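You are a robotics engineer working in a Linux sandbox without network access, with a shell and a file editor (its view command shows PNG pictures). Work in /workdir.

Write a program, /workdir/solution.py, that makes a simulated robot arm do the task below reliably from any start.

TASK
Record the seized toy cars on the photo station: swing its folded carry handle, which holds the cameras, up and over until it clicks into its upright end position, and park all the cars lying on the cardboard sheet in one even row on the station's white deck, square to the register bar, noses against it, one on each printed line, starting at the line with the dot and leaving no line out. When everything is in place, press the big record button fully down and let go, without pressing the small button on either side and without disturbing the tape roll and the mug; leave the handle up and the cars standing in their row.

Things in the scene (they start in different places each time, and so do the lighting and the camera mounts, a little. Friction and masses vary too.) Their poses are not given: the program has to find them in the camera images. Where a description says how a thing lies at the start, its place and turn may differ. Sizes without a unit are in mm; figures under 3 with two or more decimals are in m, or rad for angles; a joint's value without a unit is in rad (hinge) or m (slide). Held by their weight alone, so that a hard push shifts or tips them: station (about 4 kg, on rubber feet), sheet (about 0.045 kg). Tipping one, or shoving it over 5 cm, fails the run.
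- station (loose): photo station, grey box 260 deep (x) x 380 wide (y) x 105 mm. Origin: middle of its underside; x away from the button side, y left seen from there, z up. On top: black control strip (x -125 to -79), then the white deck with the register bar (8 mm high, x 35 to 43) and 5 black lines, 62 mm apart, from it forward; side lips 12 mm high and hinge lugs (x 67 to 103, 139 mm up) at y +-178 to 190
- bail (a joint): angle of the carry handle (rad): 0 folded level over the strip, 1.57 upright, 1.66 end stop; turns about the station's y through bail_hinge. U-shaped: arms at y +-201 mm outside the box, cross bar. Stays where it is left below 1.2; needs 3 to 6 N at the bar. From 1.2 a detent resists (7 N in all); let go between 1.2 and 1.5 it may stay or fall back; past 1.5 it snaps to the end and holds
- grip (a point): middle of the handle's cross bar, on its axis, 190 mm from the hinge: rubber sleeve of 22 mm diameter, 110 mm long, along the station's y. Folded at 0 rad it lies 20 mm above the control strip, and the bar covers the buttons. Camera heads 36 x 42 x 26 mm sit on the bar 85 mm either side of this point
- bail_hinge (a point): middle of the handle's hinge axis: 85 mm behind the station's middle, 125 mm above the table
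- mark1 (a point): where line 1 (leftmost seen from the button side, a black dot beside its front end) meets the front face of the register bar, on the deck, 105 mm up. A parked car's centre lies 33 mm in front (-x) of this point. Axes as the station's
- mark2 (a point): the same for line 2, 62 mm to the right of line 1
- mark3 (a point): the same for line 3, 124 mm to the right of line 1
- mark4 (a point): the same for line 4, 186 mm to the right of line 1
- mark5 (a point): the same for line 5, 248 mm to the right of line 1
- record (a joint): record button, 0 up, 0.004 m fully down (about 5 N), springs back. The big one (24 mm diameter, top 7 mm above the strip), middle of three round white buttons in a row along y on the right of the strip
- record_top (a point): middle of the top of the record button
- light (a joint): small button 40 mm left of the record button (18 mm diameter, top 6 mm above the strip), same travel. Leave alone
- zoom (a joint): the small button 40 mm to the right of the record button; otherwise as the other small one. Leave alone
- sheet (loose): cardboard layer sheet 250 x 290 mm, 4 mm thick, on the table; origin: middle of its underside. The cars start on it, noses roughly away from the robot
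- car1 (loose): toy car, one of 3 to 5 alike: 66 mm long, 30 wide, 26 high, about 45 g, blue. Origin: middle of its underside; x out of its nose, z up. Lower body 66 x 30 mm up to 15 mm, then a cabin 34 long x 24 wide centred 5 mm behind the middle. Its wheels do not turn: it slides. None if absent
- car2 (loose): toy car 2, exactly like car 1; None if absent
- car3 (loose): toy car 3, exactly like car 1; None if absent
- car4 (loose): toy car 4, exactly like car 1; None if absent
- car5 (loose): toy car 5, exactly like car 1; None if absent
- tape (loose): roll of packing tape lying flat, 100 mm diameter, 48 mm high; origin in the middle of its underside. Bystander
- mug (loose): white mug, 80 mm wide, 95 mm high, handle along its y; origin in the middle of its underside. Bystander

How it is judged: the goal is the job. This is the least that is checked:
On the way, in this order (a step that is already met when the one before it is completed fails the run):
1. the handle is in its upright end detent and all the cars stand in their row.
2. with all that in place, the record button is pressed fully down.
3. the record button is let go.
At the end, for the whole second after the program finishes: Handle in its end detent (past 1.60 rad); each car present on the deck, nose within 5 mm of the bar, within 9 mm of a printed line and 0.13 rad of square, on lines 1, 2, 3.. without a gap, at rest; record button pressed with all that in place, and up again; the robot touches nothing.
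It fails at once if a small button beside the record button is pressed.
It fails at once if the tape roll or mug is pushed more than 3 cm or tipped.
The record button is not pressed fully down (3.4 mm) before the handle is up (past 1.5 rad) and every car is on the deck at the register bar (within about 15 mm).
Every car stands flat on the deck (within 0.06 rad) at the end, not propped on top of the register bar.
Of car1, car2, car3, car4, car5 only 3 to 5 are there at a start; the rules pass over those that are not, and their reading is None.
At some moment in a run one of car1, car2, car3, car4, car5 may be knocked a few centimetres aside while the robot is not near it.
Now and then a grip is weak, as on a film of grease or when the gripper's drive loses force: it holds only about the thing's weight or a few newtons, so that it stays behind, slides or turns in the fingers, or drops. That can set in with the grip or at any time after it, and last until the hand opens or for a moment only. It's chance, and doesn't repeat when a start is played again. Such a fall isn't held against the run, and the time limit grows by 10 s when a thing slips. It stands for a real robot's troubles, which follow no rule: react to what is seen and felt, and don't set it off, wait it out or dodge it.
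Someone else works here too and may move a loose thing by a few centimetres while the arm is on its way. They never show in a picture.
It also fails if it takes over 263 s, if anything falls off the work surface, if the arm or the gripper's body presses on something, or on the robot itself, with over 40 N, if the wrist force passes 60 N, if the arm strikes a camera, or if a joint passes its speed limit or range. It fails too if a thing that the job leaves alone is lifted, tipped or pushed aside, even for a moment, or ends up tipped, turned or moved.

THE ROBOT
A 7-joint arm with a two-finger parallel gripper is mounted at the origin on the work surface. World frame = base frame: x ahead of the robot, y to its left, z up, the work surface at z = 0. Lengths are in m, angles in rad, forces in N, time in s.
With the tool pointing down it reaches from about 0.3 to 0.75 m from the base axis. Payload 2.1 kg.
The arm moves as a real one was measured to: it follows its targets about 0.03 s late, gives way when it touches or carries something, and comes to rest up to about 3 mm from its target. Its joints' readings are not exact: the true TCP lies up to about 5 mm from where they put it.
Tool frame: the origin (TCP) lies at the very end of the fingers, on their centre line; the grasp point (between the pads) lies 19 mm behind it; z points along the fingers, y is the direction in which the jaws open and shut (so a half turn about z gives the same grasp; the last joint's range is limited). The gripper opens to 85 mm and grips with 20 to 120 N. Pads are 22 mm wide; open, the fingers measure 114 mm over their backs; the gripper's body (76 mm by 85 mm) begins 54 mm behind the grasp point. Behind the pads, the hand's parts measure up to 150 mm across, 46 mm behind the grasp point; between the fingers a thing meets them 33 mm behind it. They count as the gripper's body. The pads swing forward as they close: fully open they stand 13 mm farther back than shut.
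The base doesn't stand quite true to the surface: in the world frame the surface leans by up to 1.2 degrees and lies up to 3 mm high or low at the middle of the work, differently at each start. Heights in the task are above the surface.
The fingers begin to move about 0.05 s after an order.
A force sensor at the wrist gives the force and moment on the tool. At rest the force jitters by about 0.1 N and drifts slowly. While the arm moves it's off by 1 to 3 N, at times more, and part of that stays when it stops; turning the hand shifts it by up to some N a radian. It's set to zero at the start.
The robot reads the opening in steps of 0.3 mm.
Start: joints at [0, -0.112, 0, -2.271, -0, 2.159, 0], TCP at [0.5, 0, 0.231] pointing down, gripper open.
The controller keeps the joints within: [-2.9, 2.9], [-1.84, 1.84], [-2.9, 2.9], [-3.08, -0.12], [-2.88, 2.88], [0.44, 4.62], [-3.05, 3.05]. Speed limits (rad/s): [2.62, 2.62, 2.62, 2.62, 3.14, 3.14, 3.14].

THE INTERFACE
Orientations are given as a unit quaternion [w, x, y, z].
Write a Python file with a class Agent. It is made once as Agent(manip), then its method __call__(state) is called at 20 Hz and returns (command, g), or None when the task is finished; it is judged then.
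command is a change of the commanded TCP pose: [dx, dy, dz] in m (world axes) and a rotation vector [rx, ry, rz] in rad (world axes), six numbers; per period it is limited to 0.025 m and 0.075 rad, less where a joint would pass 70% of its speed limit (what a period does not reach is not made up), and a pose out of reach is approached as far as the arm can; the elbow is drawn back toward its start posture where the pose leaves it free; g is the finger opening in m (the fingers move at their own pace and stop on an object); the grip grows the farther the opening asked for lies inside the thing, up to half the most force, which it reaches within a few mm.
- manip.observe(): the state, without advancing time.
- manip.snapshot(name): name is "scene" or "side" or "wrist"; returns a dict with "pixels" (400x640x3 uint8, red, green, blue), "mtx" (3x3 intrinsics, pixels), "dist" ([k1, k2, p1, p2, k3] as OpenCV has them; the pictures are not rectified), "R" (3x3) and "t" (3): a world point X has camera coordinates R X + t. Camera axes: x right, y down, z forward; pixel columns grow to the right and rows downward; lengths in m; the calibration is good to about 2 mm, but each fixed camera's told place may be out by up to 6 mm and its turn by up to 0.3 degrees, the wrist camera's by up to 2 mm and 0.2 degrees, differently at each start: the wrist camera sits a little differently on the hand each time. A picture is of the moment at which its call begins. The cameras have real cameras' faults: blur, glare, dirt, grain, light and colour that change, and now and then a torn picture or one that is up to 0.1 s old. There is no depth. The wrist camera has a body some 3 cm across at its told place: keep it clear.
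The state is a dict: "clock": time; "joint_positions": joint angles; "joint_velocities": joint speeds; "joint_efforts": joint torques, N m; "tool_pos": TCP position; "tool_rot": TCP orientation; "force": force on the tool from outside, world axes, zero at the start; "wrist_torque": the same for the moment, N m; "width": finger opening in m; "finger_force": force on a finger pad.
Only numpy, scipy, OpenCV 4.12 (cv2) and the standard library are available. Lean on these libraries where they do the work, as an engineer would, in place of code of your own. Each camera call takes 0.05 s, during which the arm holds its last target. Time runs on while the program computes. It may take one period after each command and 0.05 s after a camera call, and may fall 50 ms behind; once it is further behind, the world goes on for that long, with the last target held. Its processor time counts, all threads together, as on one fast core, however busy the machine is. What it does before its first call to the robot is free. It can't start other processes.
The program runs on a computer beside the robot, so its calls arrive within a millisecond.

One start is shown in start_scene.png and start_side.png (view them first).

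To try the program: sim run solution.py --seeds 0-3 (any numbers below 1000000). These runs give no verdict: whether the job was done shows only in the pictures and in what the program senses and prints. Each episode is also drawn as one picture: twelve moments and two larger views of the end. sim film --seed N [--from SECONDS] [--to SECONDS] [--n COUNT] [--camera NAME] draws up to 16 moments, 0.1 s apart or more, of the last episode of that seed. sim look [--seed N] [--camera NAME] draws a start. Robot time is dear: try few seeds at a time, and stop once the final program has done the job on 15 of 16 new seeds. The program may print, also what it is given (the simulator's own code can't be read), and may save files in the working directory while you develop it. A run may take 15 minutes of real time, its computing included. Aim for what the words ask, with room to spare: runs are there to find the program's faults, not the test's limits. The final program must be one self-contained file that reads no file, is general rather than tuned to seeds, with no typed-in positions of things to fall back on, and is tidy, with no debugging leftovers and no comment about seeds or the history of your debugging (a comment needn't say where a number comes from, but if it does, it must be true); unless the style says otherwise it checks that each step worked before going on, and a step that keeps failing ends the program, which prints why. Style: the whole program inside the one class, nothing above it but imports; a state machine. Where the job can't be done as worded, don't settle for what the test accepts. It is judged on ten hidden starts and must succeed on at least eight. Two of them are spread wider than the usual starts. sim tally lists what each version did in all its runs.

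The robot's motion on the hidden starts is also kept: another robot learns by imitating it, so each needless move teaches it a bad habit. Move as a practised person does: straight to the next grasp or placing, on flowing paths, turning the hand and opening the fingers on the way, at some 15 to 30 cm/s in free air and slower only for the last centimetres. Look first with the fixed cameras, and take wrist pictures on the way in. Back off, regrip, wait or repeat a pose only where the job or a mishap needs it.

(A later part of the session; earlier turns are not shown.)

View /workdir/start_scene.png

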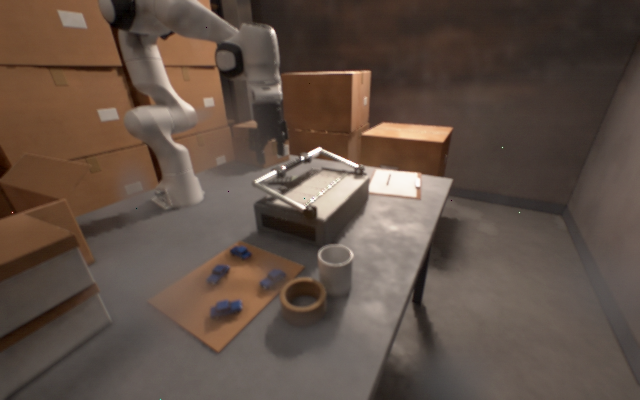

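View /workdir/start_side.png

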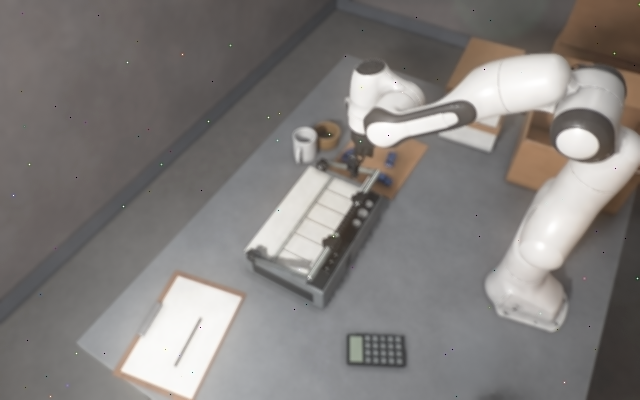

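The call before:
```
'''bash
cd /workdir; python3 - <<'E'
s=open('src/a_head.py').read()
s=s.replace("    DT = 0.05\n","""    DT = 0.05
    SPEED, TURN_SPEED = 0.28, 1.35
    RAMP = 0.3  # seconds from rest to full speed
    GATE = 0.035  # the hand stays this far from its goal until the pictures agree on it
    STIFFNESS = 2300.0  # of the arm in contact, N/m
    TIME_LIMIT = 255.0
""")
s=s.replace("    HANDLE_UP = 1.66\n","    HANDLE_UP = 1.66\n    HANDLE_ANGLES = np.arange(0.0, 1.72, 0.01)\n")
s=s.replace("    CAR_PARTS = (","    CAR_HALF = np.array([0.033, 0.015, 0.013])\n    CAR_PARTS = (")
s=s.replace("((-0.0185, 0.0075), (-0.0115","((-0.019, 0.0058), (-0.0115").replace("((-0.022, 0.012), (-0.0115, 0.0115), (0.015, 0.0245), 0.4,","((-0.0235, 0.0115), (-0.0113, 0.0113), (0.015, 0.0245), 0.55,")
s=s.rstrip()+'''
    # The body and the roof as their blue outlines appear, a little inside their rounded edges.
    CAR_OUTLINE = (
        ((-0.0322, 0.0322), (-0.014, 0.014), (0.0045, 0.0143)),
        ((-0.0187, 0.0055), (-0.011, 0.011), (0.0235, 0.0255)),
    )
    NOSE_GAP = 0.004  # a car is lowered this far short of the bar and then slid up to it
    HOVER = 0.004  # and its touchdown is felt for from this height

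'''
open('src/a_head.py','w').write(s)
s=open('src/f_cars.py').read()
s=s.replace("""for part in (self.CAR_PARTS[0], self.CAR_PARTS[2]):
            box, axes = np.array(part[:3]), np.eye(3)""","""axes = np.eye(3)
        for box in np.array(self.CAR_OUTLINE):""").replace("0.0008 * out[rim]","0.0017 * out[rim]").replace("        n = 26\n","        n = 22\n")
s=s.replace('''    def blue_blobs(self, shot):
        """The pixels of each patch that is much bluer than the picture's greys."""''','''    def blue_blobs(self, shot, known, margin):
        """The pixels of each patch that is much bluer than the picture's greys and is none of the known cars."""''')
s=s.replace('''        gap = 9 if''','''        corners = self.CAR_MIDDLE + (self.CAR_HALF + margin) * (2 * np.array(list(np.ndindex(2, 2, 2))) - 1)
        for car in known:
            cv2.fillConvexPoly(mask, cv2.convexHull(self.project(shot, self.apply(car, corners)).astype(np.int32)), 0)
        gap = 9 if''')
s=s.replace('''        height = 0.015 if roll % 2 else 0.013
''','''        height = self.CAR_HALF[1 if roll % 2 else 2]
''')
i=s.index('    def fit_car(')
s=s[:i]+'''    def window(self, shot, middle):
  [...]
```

View /workdir/pics/z.png

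```text
0 reach_handle 1.7 0.2 [array([ 0.737, -0.151]), array([ 0.758, -0.319])] [(array([ 0.474, -0.052]), np.float64(0.1), 0.5), (array([ 0.474, -0.27 ]), np.float64(-0.1), 0.8), (array([ 0.476, -0.148]), np.float64(2.9), 1.0), (array([ 0.586, -0.2  ]), np.float64(2.4), 1.3), (array([ 0.588, -0.102]), np.float64(-0.9), 0.7)]
    (plan (0 0) slack 1.688 len 0.368 rooms [73.6 14.4] goal [ 0.446  0.256  0.139 -0.002 -0.012 -1.698])
1 reach_handle 0.99 0.0 [array([ 0.737, -0.232]), array([ 0.794, -0.391])] [(array([ 0.482, -0.271]), np.float64(1.4), 1.2), (array([ 0.513, -0.162]), np.float64(1.3), 0.8), (array([ 0.573, -0.291]), np.float64(-2.7), 1.3), (array([ 0.627, -0.163]), np.float64(-0.8), 1.6)]
    (plan (0 0) slack 5.037 len 0.377 rooms [97.9 11.4] goal [ 0.417  0.244  0.111  0.    -0.    -1.462])
2 reach_handle 1.71 0.2 [array([ 0.71 , -0.178]), array([ 0.764, -0.301])] [(array([ 0.466, -0.111]), np.float64(-0.8), 0.9), (array([ 0.491, -0.267]), np.float64(2.7), 1.0), (array([ 0.505, -0.185]), np.float64(-3.0), 1.1)]
    (plan (0 0) slack 1.688 len 0.408 rooms [86.8 14.4] goal [ 0.437  0.297  0.139 -0.001 -0.012 -1.677])
3 reach_handle 1.11 0.14 [array([ 0.758, -0.211]), array([ 0.737, -0.322])] [(array([ 0.427, -0.094]), np.float64(1.6), 0.6), (array([ 0.46 , -0.201]), np.float64(1.5), 0.8), (array([ 0.542, -0.07 ]), np.float64(2.5), 2.0), (array([ 0.552, -0.192]), np.float64(0.5), 1.4)]
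    (plan (0 0) slack 1.790 len 0.345 rooms [80.  14.9] goal [ 0.446  0.227  0.128 -0.001 -0.006 -1.667])
4 reach_handle 0.72 0.07 [array([ 0.776, -0.217]), array([ 0.776, -0.355])] [(array([ 0.517, -0.213]), np.float64(-0.7), 0.4), (array([ 0.598, -0.257]), np.float64(1.4), 1.0), (array([ 0.618, -0.377]), np.float64(-2.3), 0.8), (array([ 0.508, -0.375]), 0.0, 0.0)]
    (plan (0 0) slack 2.103 len 0.383 rooms [88.6 15.2] goal [ 0.454  0.262  0.114  0.    -0.002 -1.556])
5 reach_handle 0.76 0.29 [array([ 0.761, -0.202]), array([ 0.734, -0.319])] [(array([ 0.435, -0.319]), np.float64(-3.1), 0.4), (array([ 0.461, -0.252]), np.float64(-2.8), 0.9), (array([ 0.507, -0.161]), np.float64(-0.8), 1.2), (array([ 0.564, -0.349]), np.float64(-1.1), 1.3), (array([ 0.587, -0.224]), np.float64(3.1), 1.0)]
    (plan (0 0) slack 1.515 len 0.221 rooms [34.6 14. ] goal [ 0.524  0.113  0.155 -0.002 -0.026 -1.635])
6 reach_handle 0.74 0.19 [array([ 0.83 , -0.214]), array([ 0.869, -0.403])] [(array([ 0.508, -0.325]), np.float64(2.4), 1.3), (array([ 0.566, -0.273]), np.float64(-1.0), 0.6), (array([ 0.68 , -0.228]), np.float64(2.6), 1.6), (array([ 0.611, -0.382]), 0.0, 0.0)]
    (plan (0 0) slack 1.705 len 0.298 rooms [69.7 14.5] goal [ 0.454  0.183  0.137 -0.    -0.011 -1.601])
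7 reach_handle 0.83 0.1 [array([ 0.758, -0.193]), array([ 0.719, -0.337])] [(array([ 0.472, -0.145]), np.float64(0.8), 0.7), (array([ 0.501, -0.306]), np.float64(1.8), 0.7), (array([ 0.548, -0.205]), np.float64(0.8), 1.1)]
    (plan (0 0) slack 1.852 len 0.333 rooms [81.6 15.2] goal [ 0.484  0.216  0.12  -0.    -0.003 -1.642])
8 reach_handle 0.88 0.27 [array([ 0.716, -0.157]), array([ 0.725, -0.331])] [(array([ 0.455, -0.311]), np.float64(-2.0), 0.9), (array([ 0.501, -0.199]), np.float64(1.9), 0.8), (array([ 0.559, -0.333]), np.float64(-2.6), 0.9)]
    (plan (0 0) slack 1.555 len 0.243 rooms [38.6 14.1] goal [ 0.507  0.137  0.152  0.002 -0.023 -1.502])
9 reach_handle 0.86 0.12 [array([ 0.758, -0.169]), array([ 0.863, -0.295])] [(array([ 0.49 , -0.293]), np.float64(2.4), 1.4), (array([ 0.525, -0.183]), np.float64(1.5), 0.6), (array([ 0.571, -0.094]), np.float64(1.1), 1.0), (array([ 0.627, -0.272]), np.float64(0.2), 1.5)]
    (plan (0 0) slack 1.822 len 0.372 rooms [83.4 15. ] goal [ 0.404  0.241  0.124  0.    -0.004 -1.5  ])
```

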